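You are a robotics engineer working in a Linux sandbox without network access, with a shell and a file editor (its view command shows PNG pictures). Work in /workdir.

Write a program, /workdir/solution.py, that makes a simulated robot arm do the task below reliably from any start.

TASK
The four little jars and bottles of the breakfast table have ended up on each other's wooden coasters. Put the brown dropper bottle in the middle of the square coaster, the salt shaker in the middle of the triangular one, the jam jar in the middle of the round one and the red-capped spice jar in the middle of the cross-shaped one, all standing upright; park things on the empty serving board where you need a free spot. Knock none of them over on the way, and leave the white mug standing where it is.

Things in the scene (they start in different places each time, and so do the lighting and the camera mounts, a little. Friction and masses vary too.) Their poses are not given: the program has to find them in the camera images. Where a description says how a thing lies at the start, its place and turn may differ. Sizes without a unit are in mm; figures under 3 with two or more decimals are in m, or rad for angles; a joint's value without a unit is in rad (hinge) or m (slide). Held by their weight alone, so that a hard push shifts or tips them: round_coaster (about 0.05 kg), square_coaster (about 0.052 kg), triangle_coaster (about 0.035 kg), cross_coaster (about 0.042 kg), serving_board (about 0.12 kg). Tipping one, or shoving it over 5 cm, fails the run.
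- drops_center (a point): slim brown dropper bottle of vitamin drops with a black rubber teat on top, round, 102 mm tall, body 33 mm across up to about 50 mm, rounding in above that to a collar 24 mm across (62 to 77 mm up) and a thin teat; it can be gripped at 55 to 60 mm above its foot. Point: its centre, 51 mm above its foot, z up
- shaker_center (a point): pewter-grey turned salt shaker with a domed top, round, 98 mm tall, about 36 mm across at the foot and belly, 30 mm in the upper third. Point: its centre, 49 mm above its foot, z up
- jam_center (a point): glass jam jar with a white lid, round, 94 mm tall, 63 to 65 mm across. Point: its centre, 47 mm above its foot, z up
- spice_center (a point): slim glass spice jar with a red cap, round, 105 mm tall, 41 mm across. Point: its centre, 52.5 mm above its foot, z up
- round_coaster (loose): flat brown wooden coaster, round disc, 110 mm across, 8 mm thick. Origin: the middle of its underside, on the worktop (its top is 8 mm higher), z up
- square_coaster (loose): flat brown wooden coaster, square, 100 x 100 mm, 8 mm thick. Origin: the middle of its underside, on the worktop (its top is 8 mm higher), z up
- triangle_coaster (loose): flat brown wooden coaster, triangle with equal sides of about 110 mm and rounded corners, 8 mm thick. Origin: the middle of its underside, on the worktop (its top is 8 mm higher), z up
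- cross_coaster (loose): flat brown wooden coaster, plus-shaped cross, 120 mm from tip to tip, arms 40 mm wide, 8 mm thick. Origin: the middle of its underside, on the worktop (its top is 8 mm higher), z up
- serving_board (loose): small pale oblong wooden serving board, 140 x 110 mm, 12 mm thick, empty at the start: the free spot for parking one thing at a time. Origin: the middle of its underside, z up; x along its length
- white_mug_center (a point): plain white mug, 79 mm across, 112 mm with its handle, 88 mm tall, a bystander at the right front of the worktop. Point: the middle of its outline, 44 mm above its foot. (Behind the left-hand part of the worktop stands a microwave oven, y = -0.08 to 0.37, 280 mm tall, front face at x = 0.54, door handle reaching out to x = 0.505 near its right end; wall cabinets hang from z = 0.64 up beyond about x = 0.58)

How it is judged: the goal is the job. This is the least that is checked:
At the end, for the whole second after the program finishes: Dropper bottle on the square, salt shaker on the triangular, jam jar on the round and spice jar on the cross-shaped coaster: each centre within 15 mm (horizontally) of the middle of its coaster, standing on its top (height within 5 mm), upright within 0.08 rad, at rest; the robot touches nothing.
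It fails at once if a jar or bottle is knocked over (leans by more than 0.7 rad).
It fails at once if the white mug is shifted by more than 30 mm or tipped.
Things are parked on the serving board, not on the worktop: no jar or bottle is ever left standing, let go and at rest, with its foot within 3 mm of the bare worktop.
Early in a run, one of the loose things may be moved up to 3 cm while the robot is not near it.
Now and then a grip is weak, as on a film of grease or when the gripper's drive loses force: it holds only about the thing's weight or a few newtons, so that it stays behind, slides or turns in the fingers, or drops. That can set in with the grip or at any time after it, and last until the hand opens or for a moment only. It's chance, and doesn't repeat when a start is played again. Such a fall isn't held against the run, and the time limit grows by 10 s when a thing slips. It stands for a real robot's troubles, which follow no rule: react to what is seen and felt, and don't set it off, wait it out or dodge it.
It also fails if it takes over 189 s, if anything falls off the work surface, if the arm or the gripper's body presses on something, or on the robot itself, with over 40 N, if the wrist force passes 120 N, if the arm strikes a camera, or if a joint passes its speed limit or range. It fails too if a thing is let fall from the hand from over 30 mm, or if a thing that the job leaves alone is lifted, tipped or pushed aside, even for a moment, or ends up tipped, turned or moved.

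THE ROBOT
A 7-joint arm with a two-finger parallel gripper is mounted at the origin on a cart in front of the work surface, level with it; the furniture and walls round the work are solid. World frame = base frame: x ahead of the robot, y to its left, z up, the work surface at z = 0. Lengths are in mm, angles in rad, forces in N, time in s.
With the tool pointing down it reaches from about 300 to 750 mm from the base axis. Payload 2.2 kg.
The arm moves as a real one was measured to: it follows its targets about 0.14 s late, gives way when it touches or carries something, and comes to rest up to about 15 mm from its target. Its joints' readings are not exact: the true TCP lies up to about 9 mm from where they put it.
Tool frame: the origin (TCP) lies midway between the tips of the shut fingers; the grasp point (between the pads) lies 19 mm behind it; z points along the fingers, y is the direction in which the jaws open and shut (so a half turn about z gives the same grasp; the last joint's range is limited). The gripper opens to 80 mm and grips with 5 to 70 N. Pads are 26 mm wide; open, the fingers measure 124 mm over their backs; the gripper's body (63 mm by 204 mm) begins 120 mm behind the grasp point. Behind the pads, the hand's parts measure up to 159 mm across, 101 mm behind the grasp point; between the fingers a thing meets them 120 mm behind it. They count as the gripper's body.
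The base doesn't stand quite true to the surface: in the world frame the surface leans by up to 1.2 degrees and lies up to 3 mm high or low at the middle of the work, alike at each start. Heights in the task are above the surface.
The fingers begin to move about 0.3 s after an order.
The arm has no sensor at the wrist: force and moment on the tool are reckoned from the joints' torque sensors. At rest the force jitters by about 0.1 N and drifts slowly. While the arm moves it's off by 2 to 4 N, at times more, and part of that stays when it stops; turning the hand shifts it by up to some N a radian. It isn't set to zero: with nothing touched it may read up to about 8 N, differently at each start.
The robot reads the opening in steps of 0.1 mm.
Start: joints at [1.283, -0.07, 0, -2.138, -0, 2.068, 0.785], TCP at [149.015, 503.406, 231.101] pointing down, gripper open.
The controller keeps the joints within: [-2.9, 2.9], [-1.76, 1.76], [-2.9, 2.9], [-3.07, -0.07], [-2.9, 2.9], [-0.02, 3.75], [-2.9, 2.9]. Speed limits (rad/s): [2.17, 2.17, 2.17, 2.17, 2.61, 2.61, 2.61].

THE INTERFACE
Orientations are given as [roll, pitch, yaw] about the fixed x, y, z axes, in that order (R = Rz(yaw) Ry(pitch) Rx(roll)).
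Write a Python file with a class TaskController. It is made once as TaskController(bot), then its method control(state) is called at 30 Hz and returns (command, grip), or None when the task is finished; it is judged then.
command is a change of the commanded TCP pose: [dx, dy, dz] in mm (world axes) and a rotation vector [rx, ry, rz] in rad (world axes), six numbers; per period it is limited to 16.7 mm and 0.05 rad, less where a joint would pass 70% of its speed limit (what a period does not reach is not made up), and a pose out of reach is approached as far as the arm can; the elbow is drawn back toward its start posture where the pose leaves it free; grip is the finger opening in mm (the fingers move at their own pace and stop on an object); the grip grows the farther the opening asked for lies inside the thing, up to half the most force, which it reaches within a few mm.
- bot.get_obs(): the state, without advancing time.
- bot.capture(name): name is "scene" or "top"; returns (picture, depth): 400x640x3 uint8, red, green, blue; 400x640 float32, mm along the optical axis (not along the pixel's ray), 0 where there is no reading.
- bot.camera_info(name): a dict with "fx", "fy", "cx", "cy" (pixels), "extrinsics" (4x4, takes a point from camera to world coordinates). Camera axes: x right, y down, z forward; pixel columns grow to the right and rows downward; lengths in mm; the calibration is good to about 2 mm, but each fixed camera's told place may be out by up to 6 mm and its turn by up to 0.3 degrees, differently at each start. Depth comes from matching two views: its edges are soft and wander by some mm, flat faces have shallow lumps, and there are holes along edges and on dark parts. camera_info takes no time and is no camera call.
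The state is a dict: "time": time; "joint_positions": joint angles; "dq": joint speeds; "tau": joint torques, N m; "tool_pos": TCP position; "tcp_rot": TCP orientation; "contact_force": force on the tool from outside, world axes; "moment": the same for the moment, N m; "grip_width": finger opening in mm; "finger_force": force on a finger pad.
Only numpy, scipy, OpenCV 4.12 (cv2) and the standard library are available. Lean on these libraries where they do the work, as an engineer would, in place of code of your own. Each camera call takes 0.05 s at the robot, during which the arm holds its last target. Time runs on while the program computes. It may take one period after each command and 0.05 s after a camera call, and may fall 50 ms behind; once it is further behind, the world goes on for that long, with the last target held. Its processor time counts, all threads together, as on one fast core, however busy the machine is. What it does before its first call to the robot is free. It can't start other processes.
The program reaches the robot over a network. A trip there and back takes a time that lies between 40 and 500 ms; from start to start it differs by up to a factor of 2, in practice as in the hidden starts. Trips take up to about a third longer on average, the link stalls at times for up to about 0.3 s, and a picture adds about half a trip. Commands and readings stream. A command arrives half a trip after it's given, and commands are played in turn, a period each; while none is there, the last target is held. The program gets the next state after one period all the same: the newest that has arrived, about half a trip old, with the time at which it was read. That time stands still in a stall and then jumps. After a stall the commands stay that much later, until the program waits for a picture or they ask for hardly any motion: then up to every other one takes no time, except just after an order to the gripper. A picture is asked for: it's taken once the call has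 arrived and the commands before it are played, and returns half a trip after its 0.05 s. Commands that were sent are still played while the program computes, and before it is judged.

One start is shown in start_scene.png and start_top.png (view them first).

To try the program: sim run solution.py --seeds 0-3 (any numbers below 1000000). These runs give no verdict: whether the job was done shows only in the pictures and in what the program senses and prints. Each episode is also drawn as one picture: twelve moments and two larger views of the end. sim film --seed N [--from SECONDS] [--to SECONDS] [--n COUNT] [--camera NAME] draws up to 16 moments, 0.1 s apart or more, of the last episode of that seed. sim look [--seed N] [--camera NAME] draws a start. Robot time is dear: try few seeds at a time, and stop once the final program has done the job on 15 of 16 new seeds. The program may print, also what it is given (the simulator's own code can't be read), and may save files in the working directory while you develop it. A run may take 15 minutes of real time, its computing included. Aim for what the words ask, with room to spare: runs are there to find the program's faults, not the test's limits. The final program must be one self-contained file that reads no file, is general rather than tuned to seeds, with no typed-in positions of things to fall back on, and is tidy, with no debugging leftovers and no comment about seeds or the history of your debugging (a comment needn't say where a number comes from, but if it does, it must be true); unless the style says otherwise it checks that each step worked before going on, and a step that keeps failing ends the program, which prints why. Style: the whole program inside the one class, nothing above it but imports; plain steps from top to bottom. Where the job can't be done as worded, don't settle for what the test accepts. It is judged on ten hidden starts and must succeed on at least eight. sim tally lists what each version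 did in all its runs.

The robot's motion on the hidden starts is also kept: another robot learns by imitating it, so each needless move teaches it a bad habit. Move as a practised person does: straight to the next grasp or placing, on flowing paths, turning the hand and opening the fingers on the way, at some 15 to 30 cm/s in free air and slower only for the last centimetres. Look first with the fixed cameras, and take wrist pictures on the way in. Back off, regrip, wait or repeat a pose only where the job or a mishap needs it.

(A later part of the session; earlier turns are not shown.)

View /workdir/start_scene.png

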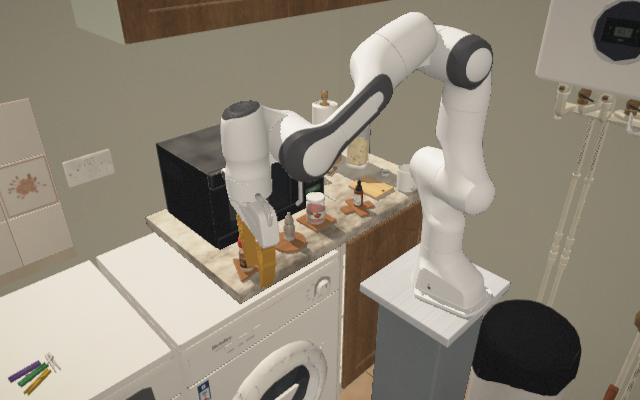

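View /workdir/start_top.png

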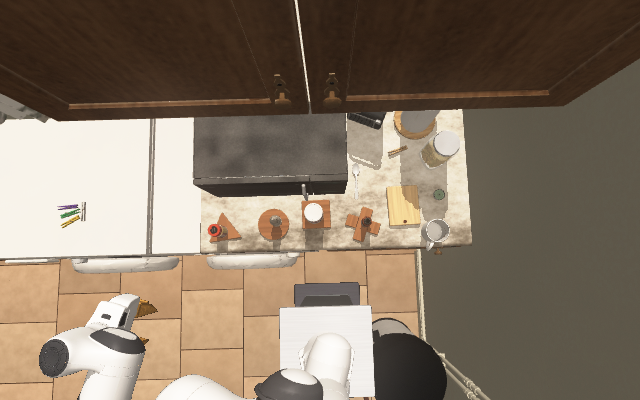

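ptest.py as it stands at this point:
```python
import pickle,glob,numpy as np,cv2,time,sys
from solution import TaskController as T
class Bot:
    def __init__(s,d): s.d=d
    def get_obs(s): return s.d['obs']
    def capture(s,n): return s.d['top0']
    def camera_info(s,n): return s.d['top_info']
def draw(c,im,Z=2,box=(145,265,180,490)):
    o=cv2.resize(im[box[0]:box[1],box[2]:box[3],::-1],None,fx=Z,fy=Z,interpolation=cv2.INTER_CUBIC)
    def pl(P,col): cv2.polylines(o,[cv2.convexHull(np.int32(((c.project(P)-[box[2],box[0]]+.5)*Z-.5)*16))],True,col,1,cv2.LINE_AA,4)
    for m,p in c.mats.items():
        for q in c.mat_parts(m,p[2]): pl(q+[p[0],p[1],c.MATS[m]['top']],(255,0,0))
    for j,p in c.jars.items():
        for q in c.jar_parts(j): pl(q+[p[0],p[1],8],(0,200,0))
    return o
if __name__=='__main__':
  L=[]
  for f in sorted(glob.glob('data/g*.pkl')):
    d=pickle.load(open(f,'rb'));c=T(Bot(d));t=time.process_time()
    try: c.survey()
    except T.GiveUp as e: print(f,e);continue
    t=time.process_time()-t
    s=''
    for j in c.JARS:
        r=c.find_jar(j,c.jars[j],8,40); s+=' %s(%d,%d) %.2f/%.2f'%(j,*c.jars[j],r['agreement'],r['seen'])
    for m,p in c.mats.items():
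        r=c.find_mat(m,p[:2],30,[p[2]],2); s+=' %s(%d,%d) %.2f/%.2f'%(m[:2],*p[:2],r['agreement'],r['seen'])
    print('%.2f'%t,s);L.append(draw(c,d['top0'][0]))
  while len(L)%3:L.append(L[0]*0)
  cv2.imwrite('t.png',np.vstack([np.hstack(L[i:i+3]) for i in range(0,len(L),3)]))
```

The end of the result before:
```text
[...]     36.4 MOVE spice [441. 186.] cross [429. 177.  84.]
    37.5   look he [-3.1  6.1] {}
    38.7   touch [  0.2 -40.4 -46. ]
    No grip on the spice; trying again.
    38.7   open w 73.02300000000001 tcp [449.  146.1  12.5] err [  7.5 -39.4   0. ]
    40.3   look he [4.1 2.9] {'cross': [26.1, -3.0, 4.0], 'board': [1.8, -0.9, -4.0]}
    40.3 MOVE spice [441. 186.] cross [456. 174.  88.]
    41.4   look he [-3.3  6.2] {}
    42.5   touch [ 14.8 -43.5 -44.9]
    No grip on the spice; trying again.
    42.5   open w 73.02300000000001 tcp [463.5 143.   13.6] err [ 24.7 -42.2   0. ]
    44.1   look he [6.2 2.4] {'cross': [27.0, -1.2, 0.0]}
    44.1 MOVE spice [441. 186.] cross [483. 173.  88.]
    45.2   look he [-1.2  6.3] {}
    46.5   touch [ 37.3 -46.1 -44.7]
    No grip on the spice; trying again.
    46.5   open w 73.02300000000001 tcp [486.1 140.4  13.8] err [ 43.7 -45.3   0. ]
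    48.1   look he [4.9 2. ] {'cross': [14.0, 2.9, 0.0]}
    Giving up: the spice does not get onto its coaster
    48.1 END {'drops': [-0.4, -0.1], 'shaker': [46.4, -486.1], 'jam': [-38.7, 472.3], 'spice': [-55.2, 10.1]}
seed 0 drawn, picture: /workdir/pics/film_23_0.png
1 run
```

```bash
cd /workdir; cat > lg.py <<'E'
import pickle,sys,numpy as np
np.set_printoptions(precision=1,suppress=True,floatmode='fixed',linewidth=200)
d=pickle.load(open('data/r_%s.pkl'%sys.argv[1],'rb'));a,b=map(float,sys.argv[2:4]);n=int(sys.argv[4]) if len(sys.argv)>4 else 2
ev=dict(d['ev']);ev.update({p['k']:'PIC' for p in d['pics']})
for k,l in enumerate(d['log']):
    s=l['st']
    if a<=s['time']<=b and (k%n==0 or k in ev): print('%.2f'%s['time'],l['goal'],'e',l['tcp']-l['goal'],'sag',l['sag'],'F',s['contact_force'],'w %.0f %.1f %.0f'%(l['op'],s['grip_width'],s['finger_force']),ev.get(k,''))
E
cat > pv.py <<'E'
import pickle,sys,numpy as np,cv2
from ptest import *
from scipy.spatial.transform import Rotation
d=pickle.load(open('data/r_%s.pkl'%sys.argv[1],'rb'));P=[p for p in d['pics'] if p['name']=='top']
c=T(Bot(dict(obs=P[0]['st'],top0=P[0]['pic'],top_info=d['info']['top'])));c.survey();L=[]
for p in P[1:]:
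    if 'jars' not in p: continue
    c.jars=p['jars'];c.mats=p['mats'];tcp=c.to_table(p['st']['tool_pos'])+p['he'];u,v=c.project(tcp).round().astype(int);box=(v-35,v+28,u-45,u+45)
    o=draw(c,p['pic'][0],5,box);R=c.slope.inv()*Rotation.from_euler('xyz',p['st']['tcp_rot'])
    for q in c.finger_parts(p['st']['grip_width']): cv2.polylines(o,[cv2.convexHull(np.int32(((c.project(R.apply(q)+tcp)-[box[2],box[0]]+.5)*5-.5)*16))],True,(0,0,255),1,cv2.LINE_AA,4)
    cv2.putText(o,'%.1f'%p['st']['time'],(5,20),0,.7,(255,0,255),2);L.append(o)
while len(L)%4:L.append(L[0]*0)
cv2.imwrite('t.png',np.vstack([np.hstack(L[i:i+4]) for i in range(0,len(L),4)]))
E
python3 lg.py 37305 2 21 3; python3 pv.py 37305
```

View /workdir/t.png

View /workdir/pics/film_23_0.png

```text
2.05 [378.1 194.3 158.7] e [-55.0  85.0  17.9] sag [-0.0  0.1  0.0] F [ 7.2 -2.6 -0.1] w 65 65.0 0 
2.14 [389.1 179.8 149.2] e [-51.1  78.9  22.7] sag [-0.0  0.1  0.0] F [ 6.8 -1.8 -1.0] w 65 65.0 0 
2.25 [394.6 172.5 139.3] e [-38.9  61.9  26.9] sag [-0.0  0.1  0.0] F [ 6.0 -3.5  1.2] w 65 65.0 0 
2.35 [395.6 171.2 133.2] e [-24.6  41.0  27.9] sag [-0.0  0.1  0.0] F [ 8.0 -5.3 -1.0] w 65 65.0 0 
2.45 [395.7 171.0 132.0] e [-12.7  21.0  24.2] sag [-0.0  0.1  0.0] F [ 7.5 -4.4  1.3] w 65 65.0 0 
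2.52 [396.1 172.6 131.8] e [-3.6 -0.9  0.4] sag [-0.7 -0.1 -0.1] F [ 8.2 -5.7  1.9] w 65 65.0 0 PIC
2.90 [396.3 172.6 131.3] e [-4.1 -0.4  0.4] sag [-1.3 -0.2 -0.2] F [ 8.1 -5.5  1.1] w 65 65.0 0 
3.00 [398.1 172.4 126.6] e [-6.2  0.3  4.9] sag [-2.7 -0.1 -0.4] F [ 8.5 -5.0  1.2] w 65 65.0 0 
3.09 [400.3 172.2 121.3] e [-8.3  0.6 10.2] sag [-3.7 -0.0 -0.3] F [ 9.1 -4.9  1.0] w 65 65.0 0 
3.20 [400.8 172.2 120.0] e [-8.6  0.9 11.7] sag [-4.2  0.1 -0.3] F [ 8.6 -5.5  1.0] w 65 65.0 0 
3.27 [401.7 172.3 117.9] e [-8.8  0.9 13.9] sag [-4.2  0.2 -0.2] F [ 8.1 -5.3  2.5] w 65 65.0 0 desc
3.30 [402.6 172.4 115.7] e [-9.1  0.7 15.8] sag [-4.1  0.2 -0.2] F [ 7.2 -4.9  1.5] w 65 65.0 0 
3.39 [405.3 172.8 109.3] e [-9.9 -0.2 19.9] sag [-4.1  0.1 -0.1] F [ 6.5 -5.3  2.0] w 65 65.0 0 
3.50 [408.0 173.1 102.8] e [-11.5  -1.9  21.4] sag [-4.5 -0.3 -0.3] F [ 6.0 -3.7  2.0] w 65 65.0 0 
3.59 [410.7 173.5  96.4] e [-13.3  -2.8  24.1] sag [-5.5 -0.9 -0.6] F [ 7.2 -4.1  0.8] w 65 65.0 0 
3.70 [413.5 173.8  89.9] e [-14.0  -3.1  26.1] sag [-6.2 -1.1 -0.8] F [ 7.1 -4.8  1.0] w 65 65.0 0 
3.79 [416.2 174.2  83.5] e [-14.5  -3.3  27.8] sag [-6.5 -1.3 -0.7] F [ 6.9 -6.0  1.7] w 65 65.0 0 
3.90 [418.9 174.5  77.0] e [-13.9  -3.4  28.1] sag [-6.4 -1.6 -0.6] F [ 7.1 -5.2  1.5] w 65 65.0 0 
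3.99 [421.6 174.9  70.6] e [-13.3  -3.5  29.0] sag [-6.3 -2.0 -0.4] F [ 6.0 -4.5  2.9] w 65 65.0 0 
4.09 [424.3 175.2  64.2] e [-12.4  -3.6  29.2] sag [-6.1 -2.4 -0.5] F [ 7.3 -4.0  1.2] w 65 65.0 0 
4.20 [427.0 175.6  57.7] e [-11.6  -3.7  28.5] sag [-6.1 -2.9 -0.6] F [ 7.1 -4.3  1.8] w 65 65.0 0 
4.30 [429.7 175.9  51.3] e [-11.5  -3.9  28.2] sag [-6.1 -3.3 -0.6] F [ 8.3 -5.2 -0.7] w 65 65.0 0 
4.40 [432.2 176.3  45.5] e [-11.3  -4.0  27.4] sag [-6.1 -3.7 -0.6] F [ 6.5 -5.6  0.2] w 65 65.0 0 
4.49 [432.2 176.3  45.5] e [-8.9 -3.6 21.6] sag [-6.0 -4.1 -0.7] F [ 8.0 -5.6  2.9] w 65 65.0 0 
4.60 [432.2 176.3  45.5] e [-5.8 -3.1 14.8] sag [-5.9 -4.5 -0.5] F [ 6.8 -5.4  1.9] w 65 65.0 0 
4.70 [432.2 176.3  45.5] e [-3.2 -1.8  8.7] sag [-5.8 -4.6 -0.4] F [ 7.1 -4.7  2.4] w 65 65.0 0 
4.77 [432.2 176.3  45.5] e [-1.7 -0.4  5.2] sag [-5.8 -4.2 -0.3] F [ 7.2 -5.4  0.4] w 17 65.0 0 close
4.79 [432.2 176.3  45.5] e [-1.3  0.1  4.1] sag [-5.8 -4.0 -0.3] F [ 6.2 -5.1  0.2] w 17 65.0 0 
4.89 [432.2 176.3  45.5] e [0.3 1.5 1.3] sag [-5.7 -3.3 -0.1] F [ 7.2 -4.7  0.5] w 17 65.0 0 
5.00 [432.2 176.3  45.5] e [1.2 1.9 0.4] sag [-5.3 -3.0 -0.1] F [ 6.3 -5.0 -0.1] w 17 65.0 0 
5.10 [432.2 176.3  45.5] e [1.6 1.3 0.4] sag [-4.9 -2.9 -0.1] F [ 6.3 -5.3  0.9] w 17 65.0 0 
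5.20 [432.2 176.3  45.5] e [2.1 0.3 0.5] sag [-4.4 -3.0  0.1] F [ 5.7 -6.1  1.7] w 17 65.0 0 
5.30 [432.2 176.3  45.5] e [ 2.5 -0.7  0.6] sag [-3.9 -3.4  0.2] F [ 7.2 -5.2  1.1] w 17 63.8 0 
5.40 [432.2 176.3  45.5] e [ 2.8 -1.5  0.6] sag [-3.3 -3.8  0.4] F [ 7.0 -4.9  0.9] w 17 55.8 0 
5.50 [432.2 176.3  45.5] e [ 2.9 -1.9  0.6] sag [-3.0 -4.4  0.5] F [ 7.1 -5.5  1.0] w 17 46.0 0 
5.60 [432.2 176.3  45.5] e [ 2.7 -1.8  0.6] sag [-2.7 -4.6  0.5] F [ 6.7 -5.1  1.2] w 17 36.1 0 
5.70 [432.2 176.3  45.5] e [ 2.3 -1.1  0.5] sag [-2.5 -4.4  0.5] F [ 7.4 -6.7  2.2] w 17 29.4 35 
5.80 [432.2 176.3  46.4] e [ 2.2 -1.1 -0.3] sag [-2.2 -4.3  0.6] F [ 7.7 -6.4  2.2] w 17 29.4 35 
5.90 [432.1 176.3  52.0] e [ 2.2 -1.1 -6.0] sag [-1.8 -4.5  0.7] F [ 7.9 -6.5  2.4] w 17 29.4 35 
6.00 [430.9 176.2  64.7] e [  3.5  -1.0 -18.7] sag [-1.4 -4.8  0.8] F [ 8.0 -6.3  2.5] w 17 29.4 35 
6.09 [426.1 175.3  83.9] e [  8.3  -0.1 -37.9] sag [-1.1 -5.2  0.9] F [ 8.0 -6.3  2.3] w 17 29.4 35 
6.20 [419.9 172.2 109.2] e [ 15.0   3.8 -62.8] sag [-0.8 -5.0  0.9] F [ 8.1 -6.3 -0.2] w 17 29.4 35 
6.30 [413.6 165.0 135.4] e [ 23.8  14.2 -86.9] sag [-0.7 -4.3  0.8] F [ 7.2 -4.6 -0.9] w 17 29.4 35 
6.40 [408.5 152.5 157.4] e [  31.0   30.9 -102.1] sag [-0.6 -3.7  0.7] F [ 7.9 -5.8 -0.9] w 17 29.4 35 
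6.50 [405.5 136.7 171.4] e [  34.3   46.5 -103.1] sag [-0.5 -3.2  0.6] F [ 6.9 -5.8 -1.7] w 17 29.4 35 
6.59 [404.3 118.1 178.5] e [ 33.9  60.4 -90.7] sag [-0.4 -2.7  0.5] F [ 8.1 -5.1 -0.8] w 17 29.4 35 
6.70 [405.9 100.4 180.0] e [ 28.2  68.4 -62.3] sag [-0.4 -2.3  0.4] F [ 9.0 -3.3 -0.6] w 17 29.4 35 
6.80 [414.0  81.4 180.1] e [ 15.4  72.9 -36.1] sag [-0.3 -2.0  0.4] F [ 6.3 -3.2  0.1] w 17 29.4 35 
6.90 [424.7  57.0 180.1] e [ -0.2  77.7 -18.3] sag [-0.3 -1.7  0.3] F [ 7.7 -6.4  4.9] w 17 29.4 35 
6.99 [436.0  31.4 180.1] e [-16.2  86.4 -10.9] sag [-0.2 -1.5  0.3] F [ 6.8 -5.7 -0.4] w 17 29.4 35 
7.09 [447.3   5.8 180.1] e [-29.4  95.3  -9.5] sag [-0.2 -1.3  0.2] F [ 5.6 -3.9  1.1] w 17 29.4 35 
7.20 [458.6 -19.9 180.1] e [-37.7  99.0 -11.4] sag [-0.2 -1.1  0.2] F [ 8.3 -3.1 -0.3] w 17 29.4 35 
7.30 [469.9 -45.5 180.1] e [-43.9 101.2 -12.1] sag [-0.1 -0.9  0.2] F [ 7.7 -8.0 -0.9] w 17 29.4 35 
7.40 [481.2 -71.1 180.1] e [-47.8 101.8 -11.0] sag [-0.1 -0.8  0.1] F [ 7.3 -7.2  0.3] w 17 29.4 35 
7.50 [492.5 -96.7 180.1] e [-49.6 101.8  -9.1] sag [-0.1 -0.7  0.1] F [ 8.3 -5.1  1.4] w 17 29.4 35 
7.60 [ 503.8 -122.4  180.1] e [-50.3 101.6  -7.6] sag [-0.1 -0.6  0.1] F [ 9.0 -6.7  0.1] w 17 29.4 35 
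7.70 [ 514.9 -147.6  180.1] e [-50.6 101.8  -7.0] sag [-0.1 -0.5  0.1] F [ 7.9 -6.3 -0.8] w 17 29.4 35 
7.80 [ 524.4 -168.7  180.0] e [-49.1  98.2  -6.9] sag [-0.1 -0.4  0.1] F [ 7.0 -7.9  0.5] w 17 29.4 35 
7.90 [ 538.2 -185.5  178.8] e [-51.5  90.2  -5.9] sag [-0.1 -0.4  0.1] F [ 8.1 -6.5  0.5] w 17 29.4 35 
7.99 [ 556.1 -204.4  172.7] e [-59.2  86.5  -0.1] sag [-0.0 -0.3  0.1] F [ 7.5 -7.7 -0.1] w 17 29.4 35 
8.09 [ 573.9 -221.0  160.1] e [-66.3  78.9  12.1] sag [-0.0 -0.3  0.1] F [ 7.7 -7.3  0.9] w 17 29.4 35 
8.19 [ 590.0 -233.1  141.1] e [-71.6  70.3  30.8] sag [-0.0 -0.2  0.0] F [ 7.4 -9.0  0.3] w 17 29.4 35 
8.30 [ 602.6 -240.0  118.8] e [-69.9  58.2  52.0] sag [-0.0 -0.2  0.0] F [ 6.4 -8.2  1.0] w 17 29.4 35 
8.40 [ 610.4 -242.7  100.0] e [-61.2  45.3  66.5] sag [-0.0 -0.2  0.0] F [ 5.9 -7.5  1.5] w 17 29.4 35 
8.50 [ 614.9 -243.4   87.2] e [-47.7  31.4  69.6] sag [-0.0 -0.1  0.0] F [ 7.7 -7.8  1.6] w 17 29.4 35 
8.60 [ 616.8 -243.5   81.2] e [-32.8  20.4  58.4] sag [-0.0 -0.1  0.0] F [  8.6 -11.5   1.2] w 17 29.4 35 
8.70 [ 617.2 -243.6   80.1] e [-20.2  13.9  35.7] sag [-0.0 -0.1  0.0] F [ 7.5 -8.7  2.1] w 17 29.4 35 
8.76 [ 617.2 -243.6   79.8] e [ -5.3   4.9 -18.6] sag [-1.1  0.9 -3.6] F [ 9.2 -9.9 -0.9] w 17 29.4 35 PIC
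9.13 [ 617.2 -243.6   79.3] e [ -4.8   4.4 -17.6] sag [-1.8  1.6 -6.5] F [ 6.3 -9.0 -0.2] w 17 29.4 35 
9.24 [ 617.2 -243.6   74.7] e [ -3.1   2.9 -11.3] sag [ -2.7   2.3 -11.7] F [ 6.6 -9.2  1.3] w 17 29.4 35 
9.34 [ 617.2 -243.6   72.2] e [-2.2  2.5 -7.9] sag [ -2.9   2.7 -14.5] F [ 8.0 -8.5  1.0] w 17 29.4 35 
9.44 [ 617.2 -243.6   70.6] e [-0.5  1.9 -4.7] sag [ -2.6   2.9 -16.1] F [ 5.8 -8.6 -0.4] w 17 29.4 35 desc
9.54 [ 617.2 -243.6   66.1] e [2.0 1.0 2.1] sag [ -1.9   2.9 -16.8] F [  7.6 -10.0  -0.3] w 17 29.4 35 
9.63 [ 617.2 -243.6   61.6] e [3.3 0.3 7.5] sag [ -0.9   3.0 -17.2] F [ 6.6 -9.4  0.1] w 17 29.4 35 
9.74 [ 617.2 -243.6   57.1] e [ 3.7 -0.8 12.3] sag [ -0.1   2.6 -17.3] F [  7.3 -10.4   0.2] w 17 29.4 35 
9.84 [ 617.2 -243.6   55.1] e [ 3.5 -1.1 13.6] sag [  0.3   2.1 -17.5] F [  7.9 -10.0   1.3] w 17 29.4 35 
9.93 [ 617.2 -243.6   53.1] e [ 3.2 -0.6 14.4] sag [  0.6   2.1 -17.6] F [  7.0 -10.5   2.7] w 17 29.4 35 
10.04 [ 617.2 -243.6   51.1] e [ 2.9  0.1 14.9] sag [  0.8   2.5 -17.3] F [ 6.1 -9.5  0.7] w 17 29.4 35 
10.14 [ 617.2 -243.6   49.1] e [ 2.5  0.8 15.6] sag [  0.9   3.0 -16.8] F [ 8.5 -8.1  1.5] w 17 29.4 35 
10.24 [ 617.2 -243.6   47.1] e [ 2.1  1.1 16.2] sag [  1.3   3.4 -15.2] F [ 8.3 -9.2  0.9] w 17 29.4 35 
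10.33 [ 617.2 -243.6   45.1] e [ 1.7  1.3 16.7] sag [  1.6   3.6 -13.4] F [ 8.3 -9.5  1.4] w 17 29.4 35 
10.44 [ 617.2 -243.6   43.1] e [ 1.4  1.4 16.5] sag [  1.7   3.5 -12.5] F [ 7.6 -8.4  0.6] w 17 29.4 35 
10.54 [ 617.2 -243.6   41.1] e [ 1.1  1.1 16.0] sag [  1.8   3.5 -12.3] F [ 6.9 -8.7  0.8] w 17 29.4 35 
10.64 [ 617.2 -243.6   39.1] e [ 0.7  0.6 14.8] sag [  1.8   3.5 -12.3] F [  8.5 -10.1   1.3] w 17 29.4 35 
10.73 [ 617.2 -243.6   50.6] e [0.5 0.2 0.0] sag [  1.7   3.6 -12.3] F [ 2.5 -4.6 14.9] w 65 29.4 35 open
10.83 [ 617.2 -243.6   50.6] e [ 2.0 -0.0  0.2] sag [  2.5   3.5 -11.9] F [ 5.7 -8.1  5.9] w 65 29.4 35 
10.93 [ 617.2 -243.6   50.6] e [ 2.5 -0.2  0.2] sag [  3.3   3.5 -11.8] F [ 5.3 -7.6  5.2] w 65 29.4 35 
11.04 [ 617.2 -243.6   50.6] e [ 2.9 -0.5  0.2] sag [  3.9   3.3 -11.8] F [ 6.4 -7.7  4.9] w 65 29.4 35 
11.14 [ 617.2 -243.6   50.6] e [ 3.0 -0.6  0.3] sag [  4.3   3.1 -11.7] F [ 5.8 -8.9  1.6] w 65 29.4 35 
11.24 [ 617.2 -243.6   50.6] e [ 3.0 -0.9  0.4] sag [  4.6   2.9 -11.7] F [ 6.0 -9.1 -0.3] w 65 29.4 35 
11.34 [ 617.2 -243.6   50.6] e [ 2.9 -1.2  0.3] sag [  4.8   2.7 -11.7] F [ 5.4 -8.7  0.2] w 65 31.7 2 
11.44 [ 617.2 -243.6   50.9] e [ 2.7 -1.6 -0.2] sag [  5.2   2.4 -11.7] F [ 6.0 -8.9 -0.0] w 65 40.3 0 move
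11.53 [ 617.2 -243.6   54.4] e [ 2.4 -2.1 -4.0] sag [  5.6   1.9 -11.8] F [ 6.4 -8.4  0.7] w 65 49.3 0 
11.64 [ 617.2 -243.6   64.9] e [  2.1  -2.3 -14.8] sag [  5.9   1.5 -12.0] F [ 6.4 -8.3  1.0] w 65 60.1 0 
11.73 [ 617.2 -243.6   82.4] e [  1.9  -2.2 -32.6] sag [  6.1   1.2 -12.2] F [ 7.7 -8.9  0.9] w 65 64.2 0 
11.83 [ 617.2 -243.6  106.1] e [  1.8  -2.0 -56.6] sag [  6.2   1.0 -12.5] F [ 7.9 -8.7  0.4] w 65 64.9 0 
11.94 [ 615.0 -243.0  128.2] e [  4.4  -2.7 -77.6] sag [  5.4   0.9 -10.7] F [ 8.4 -8.7 -0.1] w 65 64.9 0 
12.04 [ 607.2 -238.2  146.5] e [ 14.1  -7.1 -90.1] sag [ 4.6  0.7 -9.2] F [ 7.0 -8.9 -1.0] w 73 65.0 0 
12.14 [ 595.9 -228.7  160.0] e [ 26.5 -16.2 -90.9] sag [ 3.9  0.6 -7.9] F [ 8.1 -9.6 -1.2] w 73 65.0 0 
12.24 [ 580.0 -213.5  169.5] e [ 42.2 -32.1 -79.6] sag [ 3.4  0.5 -6.8] F [ 7.0 -8.2  1.5] w 73 65.0 0 
12.34 [ 560.9 -193.9  174.2] e [ 60.3 -52.1 -59.6] sag [ 2.9  0.5 -5.8] F [ 7.0 -9.0  2.2] w 73 65.0 0 
12.44 [ 542.3 -173.0  175.0] e [ 76.0 -71.0 -37.4] sag [ 2.5  0.4 -5.0] F [ 9.1 -8.0  1.5] w 73 65.0 0 
12.54 [ 525.1 -150.9  175.0] e [ 85.7 -86.9 -21.0] sag [ 2.1  0.3 -4.3] F [  8.4 -10.2   2.5] w 73 65.3 0 
12.64 [ 507.9 -128.8  175.0] e [ 90.3 -97.1 -11.9] sag [ 1.8  0.3 -3.7] F [ 8.7 -9.2  2.3] w 73 71.3 0 
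12.74 [ 490.7 -106.7  175.0] e [  91.1 -101.0   -8.6] sag [ 1.6  0.3 -3.1] F [ 9.0 -8.0  1.9] w 73 72.8 0 
12.84 [473.6 -84.6 175.0] e [  89.5 -100.6   -9.1] sag [ 1.3  0.2 -2.7] F [ 7.1 -8.9  1.0] w 73 73.0 0 
12.94 [456.4 -62.5 175.0] e [ 87.7 -98.4 -10.7] sag [ 1.1  0.2 -2.3] F [ 8.0 -9.2  0.6] w 73 73.0 0 
13.04 [439.2 -40.4 175.0] e [ 86.7 -96.3 -12.0] sag [ 1.0  0.2 -2.0] F [ 8.9 -8.5  0.5] w 73 73.0 0 
13.14 [424.6 -16.8 173.5] e [ 84.0 -96.4 -11.2] sag [ 0.8  0.1 -1.7] F [ 8.4 -9.2  0.1] w 73 73.0 0 
13.24 [413.3   3.6 168.0] e [ 78.6 -94.0  -5.9] sag [ 0.7  0.1 -1.5] F [ 6.1 -8.6 -0.7] w 73 73.0 0 
13.34 [407.4  17.1 158.2] e [ 67.3 -84.9   3.4] sag [ 0.6  0.1 -1.2] F [ 7.2 -6.8  0.9] w 73 73.0 0 
13.44 [406.5  23.6 145.9] e [ 50.9 -68.9  15.4] sag [ 0.5  0.1 -1.1] F [ 6.3 -5.8  0.4] w 73 73.0 0 
13.54 [407.7  25.0 137.4] e [ 33.7 -47.5  23.2] sag [ 0.5  0.1 -0.9] F [ 8.9 -5.8 -0.0] w 73 73.0 0 
13.64 [408.1  25.2 135.1] e [ 19.3 -27.2  22.4] sag [ 0.4  0.1 -0.8] F [ 6.8 -7.0  0.7] w 73 73.0 0 
13.74 [408.6  26.4 134.8] e [-2.2 -3.5 -5.5] sag [ 1.7 -1.1 -3.6] F [ 8.1 -5.7  1.9] w 73 73.0 0 PIC
14.23 [409.6  25.8 131.6] e [-3.1 -2.9 -2.3] sag [ 0.5 -2.4 -5.5] F [ 7.1 -5.4  1.3] w 73 73.0 0 
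14.33 [411.3  24.7 125.6] e [-4.9 -1.7  3.8] sag [ 0.0 -3.5 -7.2] F [ 7.2 -5.4  1.3] w 73 73.0 0 
14.43 [412.1  24.2 123.1] e [-5.5 -1.3  6.2] sag [-0.2 -4.0 -8.1] F [ 7.3 -5.8  1.1] w 73 73.0 0 
14.53 [412.9  24.2 120.8] e [-5.7 -1.2  8.9] sag [-0.1 -4.3 -8.4] F [ 6.9 -6.2  1.7] w 73 73.0 0 desc
14.63 [415.4  24.3 114.3] e [-6.7 -0.8 15.1] sag [-0.1 -4.5 -8.5] F [ 7.3 -6.6  0.3] w 73 73.0 0 
14.73 [417.8  24.3 107.7] e [-8.2 -0.4 19.5] sag [-0.1 -4.4 -8.4] F [ 7.0 -5.9  0.3] w 73 73.0 0 
14.82 [420.3  24.4 101.1] e [-10.4   0.0  23.7] sag [-0.6 -4.2 -8.4] F [ 7.8 -6.4  1.3] w 73 73.0 0 
14.93 [422.7  24.4  94.6] e [-11.1   1.1  27.0] sag [-0.8 -3.7 -8.5] F [ 8.2 -5.7  0.9] w 73 73.0 0 
15.03 [425.1  24.5  88.0] e [-11.8   2.5  28.7] sag [-1.0 -2.9 -8.5] F [ 7.2 -6.7  1.9] w 73 73.0 0 
15.12 [427.6  24.5  81.5] e [-12.9   3.9  29.3] sag [-1.4 -1.9 -8.5] F [ 5.7 -5.5  1.8] w 73 73.0 0 
15.22 [430.0  24.6  74.9] e [-14.0   4.8  28.7] sag [-2.1 -0.7 -8.8] F [ 7.7 -6.2  1.5] w 73 73.0 0 
15.32 [432.5  24.6  68.3] e [-14.5   4.7  28.4] sag [-3.1  0.1 -9.1] F [ 7.1 -5.5  1.4] w 73 73.0 0 
15.43 [434.9  24.7  61.8] e [-14.1   3.8  28.0] sag [-3.7  0.5 -9.2] F [ 7.6 -7.0  0.2] w 73 73.0 0 
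15.53 [436.3  24.7  58.2] e [-12.4   2.5  25.3] sag [-3.8  0.5 -9.2] F [ 7.4 -7.0  0.1] w 73 73.0 0 
15.63 [436.3  24.7  58.2] e [-9.0  1.2 19.3] sag [-3.7  0.4 -9.0] F [ 9.2 -5.4  0.6] w 73 73.0 0 
15.73 [436.3  24.7  58.2] e [-5.6  0.2 13.2] sag [-3.6  0.2 -8.9] F [ 9.0 -6.4  1.3] w 73 73.0 0 
15.83 [436.3  24.7  58.2] e [-2.9 -0.4  7.0] sag [-3.7  0.2 -8.8] F [ 5.5 -6.8  1.2] w 73 73.0 0 
15.93 [436.3  24.7  58.2] e [-1.5 -0.7  2.4] sag [-4.0 -0.0 -8.9] F [ 7.5 -3.6 -0.1] w 25 73.0 0 close
16.02 [436.3  24.7  58.2] e [-0.7 -0.6  0.4] sag [-4.2 -0.1 -9.0] F [ 7.9 -5.7  1.1] w 25 73.0 0 
16.12 [436.3  24.7  58.2] e [-0.2 -0.2  0.1] sag [-4.3 -0.1 -9.0] F [ 7.0 -5.1  0.9] w 25 73.0 0 
16.23 [436.3  24.7  58.2] e [0.3 0.3 0.4] sag [-4.1  0.0 -8.8] F [ 7.3 -5.5  1.7] w 25 73.0 0 
16.33 [436.3  24.7  58.2] e [0.7 0.6 0.7] sag [-3.9  0.2 -8.6] F [ 6.3 -5.7  1.9] w 25 73.0 0 
16.40 [436.3  24.7  58.2] e [0.8 0.7 0.8] sag [-3.7  0.4 -8.4] F [ 6.1 -6.1  1.4] w 25 73.0 0 
16.53 [436.3  24.7  58.2] e [0.8 0.9 0.8] sag [-3.5  0.6 -8.3] F [ 7.2 -5.9  1.0] w 25 66.9 0 
16.63 [436.3  24.7  58.2] e [0.8 1.1 0.8] sag [-3.5  0.8 -8.2] F [ 7.0 -5.5  0.9] w 25 57.3 0 
16.73 [436.3  24.7  58.2] e [0.8 1.2 0.8] sag [-3.5  0.9 -8.2] F [ 7.0 -5.4  0.8] w 25 47.4 0 
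16.83 [436.3  24.7  58.2] e [0.8 1.2 0.8] sag [-3.4  1.1 -8.0] F [ 7.3 -5.2  0.7] w 25 38.2 35 
16.93 [436.3  24.7  58.5] e [0.8 1.3 0.5] sag [-3.2  1.3 -7.9] F [ 7.5 -6.0  0.9] w 25 38.2 35 
17.02 [436.3  24.7  62.0] e [ 0.8  1.3 -3.0] sag [-3.0  1.6 -7.7] F [ 7.3 -6.2  1.1] w 25 38.2 35 
17.13 [436.3  24.8  72.5] e [  0.8   1.2 -13.4] sag [-2.8  1.7 -7.6] F [ 7.4 -6.1  1.2] w 25 38.2 35 
17.23 [436.3  28.3  88.1] e [  0.8  -2.4 -29.0] sag [-2.8  1.9 -7.5] F [ 7.3 -5.9  1.2] w 25 38.2 35 
17.33 [436.3  39.5 100.6] e [  0.8 -13.9 -41.6] sag [-2.7  2.0 -7.4] F [ 7.4 -5.5  0.4] w 25 38.2 35 
17.43 [436.4  58.1 109.2] e [  0.9 -34.4 -50.0] sag [-2.4  1.5 -7.5] F [ 7.2 -7.3 -0.4] w 25 38.2 35 
17.52 [436.5  84.3 113.4] e [  0.9 -62.4 -53.3] sag [-2.1  1.3 -6.5] F [ 6.1 -8.1 -3.5] w 25 38.2 35 
17.63 [436.6 112.3 113.9] e [  2.3 -88.4 -46.7] sag [-1.8  1.1 -5.5] F [ 7.0 -7.5 -3.4] w 25 38.2 35 
17.73 [436.7 139.5 111.8] e [   4.7 -107.7  -33.5] sag [-1.5  0.9 -4.8] F [ 7.7 -6.5 -2.2] w 25 38.2 35 
17.83 [436.8 160.9 106.8] e [   6.7 -111.9  -14.4] sag [-1.3  0.8 -4.1] F [ 8.3 -7.2 -0.6] w 25 38.2 35 
17.93 [436.8 173.5  98.7] e [   6.7 -102.1    2.1] sag [-1.1  0.7 -3.5] F [ 8.5 -8.1  1.2] w 25 38.2 35 
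18.02 [436.9 177.1  91.3] e [  4.7 -76.5  13.7] sag [-1.0  0.6 -3.0] F [ 9.5 -6.4 -0.4] w 25 38.2 35 
18.12 [436.9 177.7  89.1] e [  1.3 -49.2  17.7] sag [-0.8  0.5 -2.6] F [ 8.2 -4.6 -0.3] w 25 38.2 35 
18.23 [433.0 180.6  88.8] e [-6.2 -3.7 -8.2] sag [-2.0 -0.3 -4.0] F [ 6.6 -5.4  1.0] w 25 38.2 35 PIC
18.73 [434.4 179.5  86.0] e [-6.3 -2.9 -6.4] sag [-3.9 -1.9 -7.8] F [ 5.9 -4.8 -1.9] w 25 38.2 35 
18.83 [436.5 177.9  81.7] e [-7.6 -1.0 -1.7] sag [ -5.1  -2.9 -10.3] F [ 6.6 -4.6 -1.3] w 25 38.2 35 
18.93 [436.9 177.7  81.0] e [-7.0 -0.3 -0.2] sag [ -5.3  -3.3 -11.3] F [ 8.1 -6.2 -1.1] w 25 38.2 35 
19.00 [436.9 177.7  79.5] e [-5.6  0.4  2.5] sag [ -5.2  -3.3 -11.5] F [ 7.1 -6.7 -1.1] w 25 38.2 35 desc
19.02 [436.9 177.7  78.0] e [-5.0  0.7  4.5] sag [ -5.2  -3.3 -11.5] F [ 8.4 -6.1 -0.6] w 25 38.2 35 
19.13 [436.9 177.7  73.5] e [-2.3  2.1 10.5] sag [ -4.9  -2.6 -10.8] F [ 8.0 -4.3 -0.8] w 25 38.2 35 
19.23 [436.9 177.7  69.0] e [-0.4  2.2 15.0] sag [ -4.2  -2.0 -10.0] F [ 7.3 -3.7 -0.4] w 25 38.2 35 
19.33 [436.9 177.7  65.4] e [ 0.3  1.6 17.5] sag [-3.9 -1.8 -9.6] F [ 6.1 -5.4 -0.6] w 25 38.2 35 
19.43 [436.9 177.7  63.4] e [-0.5  1.1 16.2] sag [-4.6 -1.9 -9.6] F [ 7.9 -4.5 -0.3] w 25 38.2 35 
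19.53 [436.9 177.7  61.4] e [-1.5  0.4 13.6] sag [-5.4 -2.0 -9.5] F [ 9.5 -3.9  1.2] w 25 38.2 35 
19.63 [436.9 177.7  59.4] e [-2.5 -0.4 10.4] sag [-6.0 -2.2 -9.4] F [ 7.5 -3.8  0.9] w 25 38.2 35 
19.73 [436.9 177.7  57.4] e [-2.6 -1.0  8.2] sag [-6.3 -2.4 -9.4] F [ 7.6 -4.7  0.7] w 25 38.2 35 
19.83 [436.9 177.7  55.4] e [-1.6 -1.2  7.5] sag [-6.5 -2.7 -9.3] F [ 7.4 -5.0 -0.5] w 25 38.2 35 
19.93 [436.9 177.7  53.4] e [-0.1 -1.6  7.7] sag [-6.2 -3.1 -9.3] F [ 7.2 -4.7  0.2] w 25 38.2 35 
20.03 [436.9 177.7  51.4] e [ 1.4 -2.6  8.0] sag [-5.6 -3.7 -9.1] F [ 7.1 -3.9  0.4] w 25 38.2 35 
20.07 [436.9 177.7  58.8] e [ 1.9 -2.8  0.0] sag [-5.4 -4.0 -9.0] F [ 5.1 -3.8  7.4] w 73 38.2 35 open
20.13 [436.9 177.7  58.8] e [ 3.7 -2.9  0.1] sag [-4.5 -4.4 -8.9] F [ 6.1 -3.8  3.6] w 73 38.2 35 
20.23 [436.9 177.7  58.8] e [ 5.4 -2.9  0.1] sag [-2.9 -4.8 -8.7] F [ 5.7 -5.8  3.8] w 73 38.2 35 
20.33 [436.9 177.7  58.8] e [ 6.3 -2.6  0.1] sag [-1.7 -5.0 -7.9] F [ 6.9 -6.5  3.3] w 73 38.2 35 
20.43 [436.9 177.7  58.8] e [ 6.2 -2.0  0.2] sag [-0.6 -5.4 -7.4] F [ 8.4 -7.1  1.0] w 73 38.2 35 
20.53 [436.9 177.7  58.8] e [ 5.9 -1.2  0.2] sag [ 0.0 -5.4 -7.4] F [ 9.1 -6.9  1.3] w 73 38.2 35 
20.63 [436.9 177.7  58.8] e [ 5.6 -0.5  0.1] sag [ 0.2 -5.1 -7.9] F [ 8.9 -5.8 -0.2] w 73 41.6 0 
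20.70 [436.9 177.7  59.1] e [ 4.9  0.3 -0.7] sag [ 0.5 -4.9 -8.4] F [ 8.7 -5.2  0.4] w 73 47.5 0 move
20.73 [436.9 177.7  59.7] e [ 4.5  0.7 -1.7] sag [ 0.6 -4.7 -8.6] F [ 8.4 -4.7  2.0] w 73 50.7 0 
20.83 [436.9 177.7  65.3] e [ 3.5  1.8 -8.3] sag [ 1.0 -4.1 -9.3] F [ 7.7 -5.8  2.0] w 73 60.5 0 
20.93 [436.9 177.7  78.1] e [  3.2   2.1 -21.5] sag [ 1.5 -3.6 -9.4] F [ 6.7 -5.5  0.4] w 73 70.1 0
```

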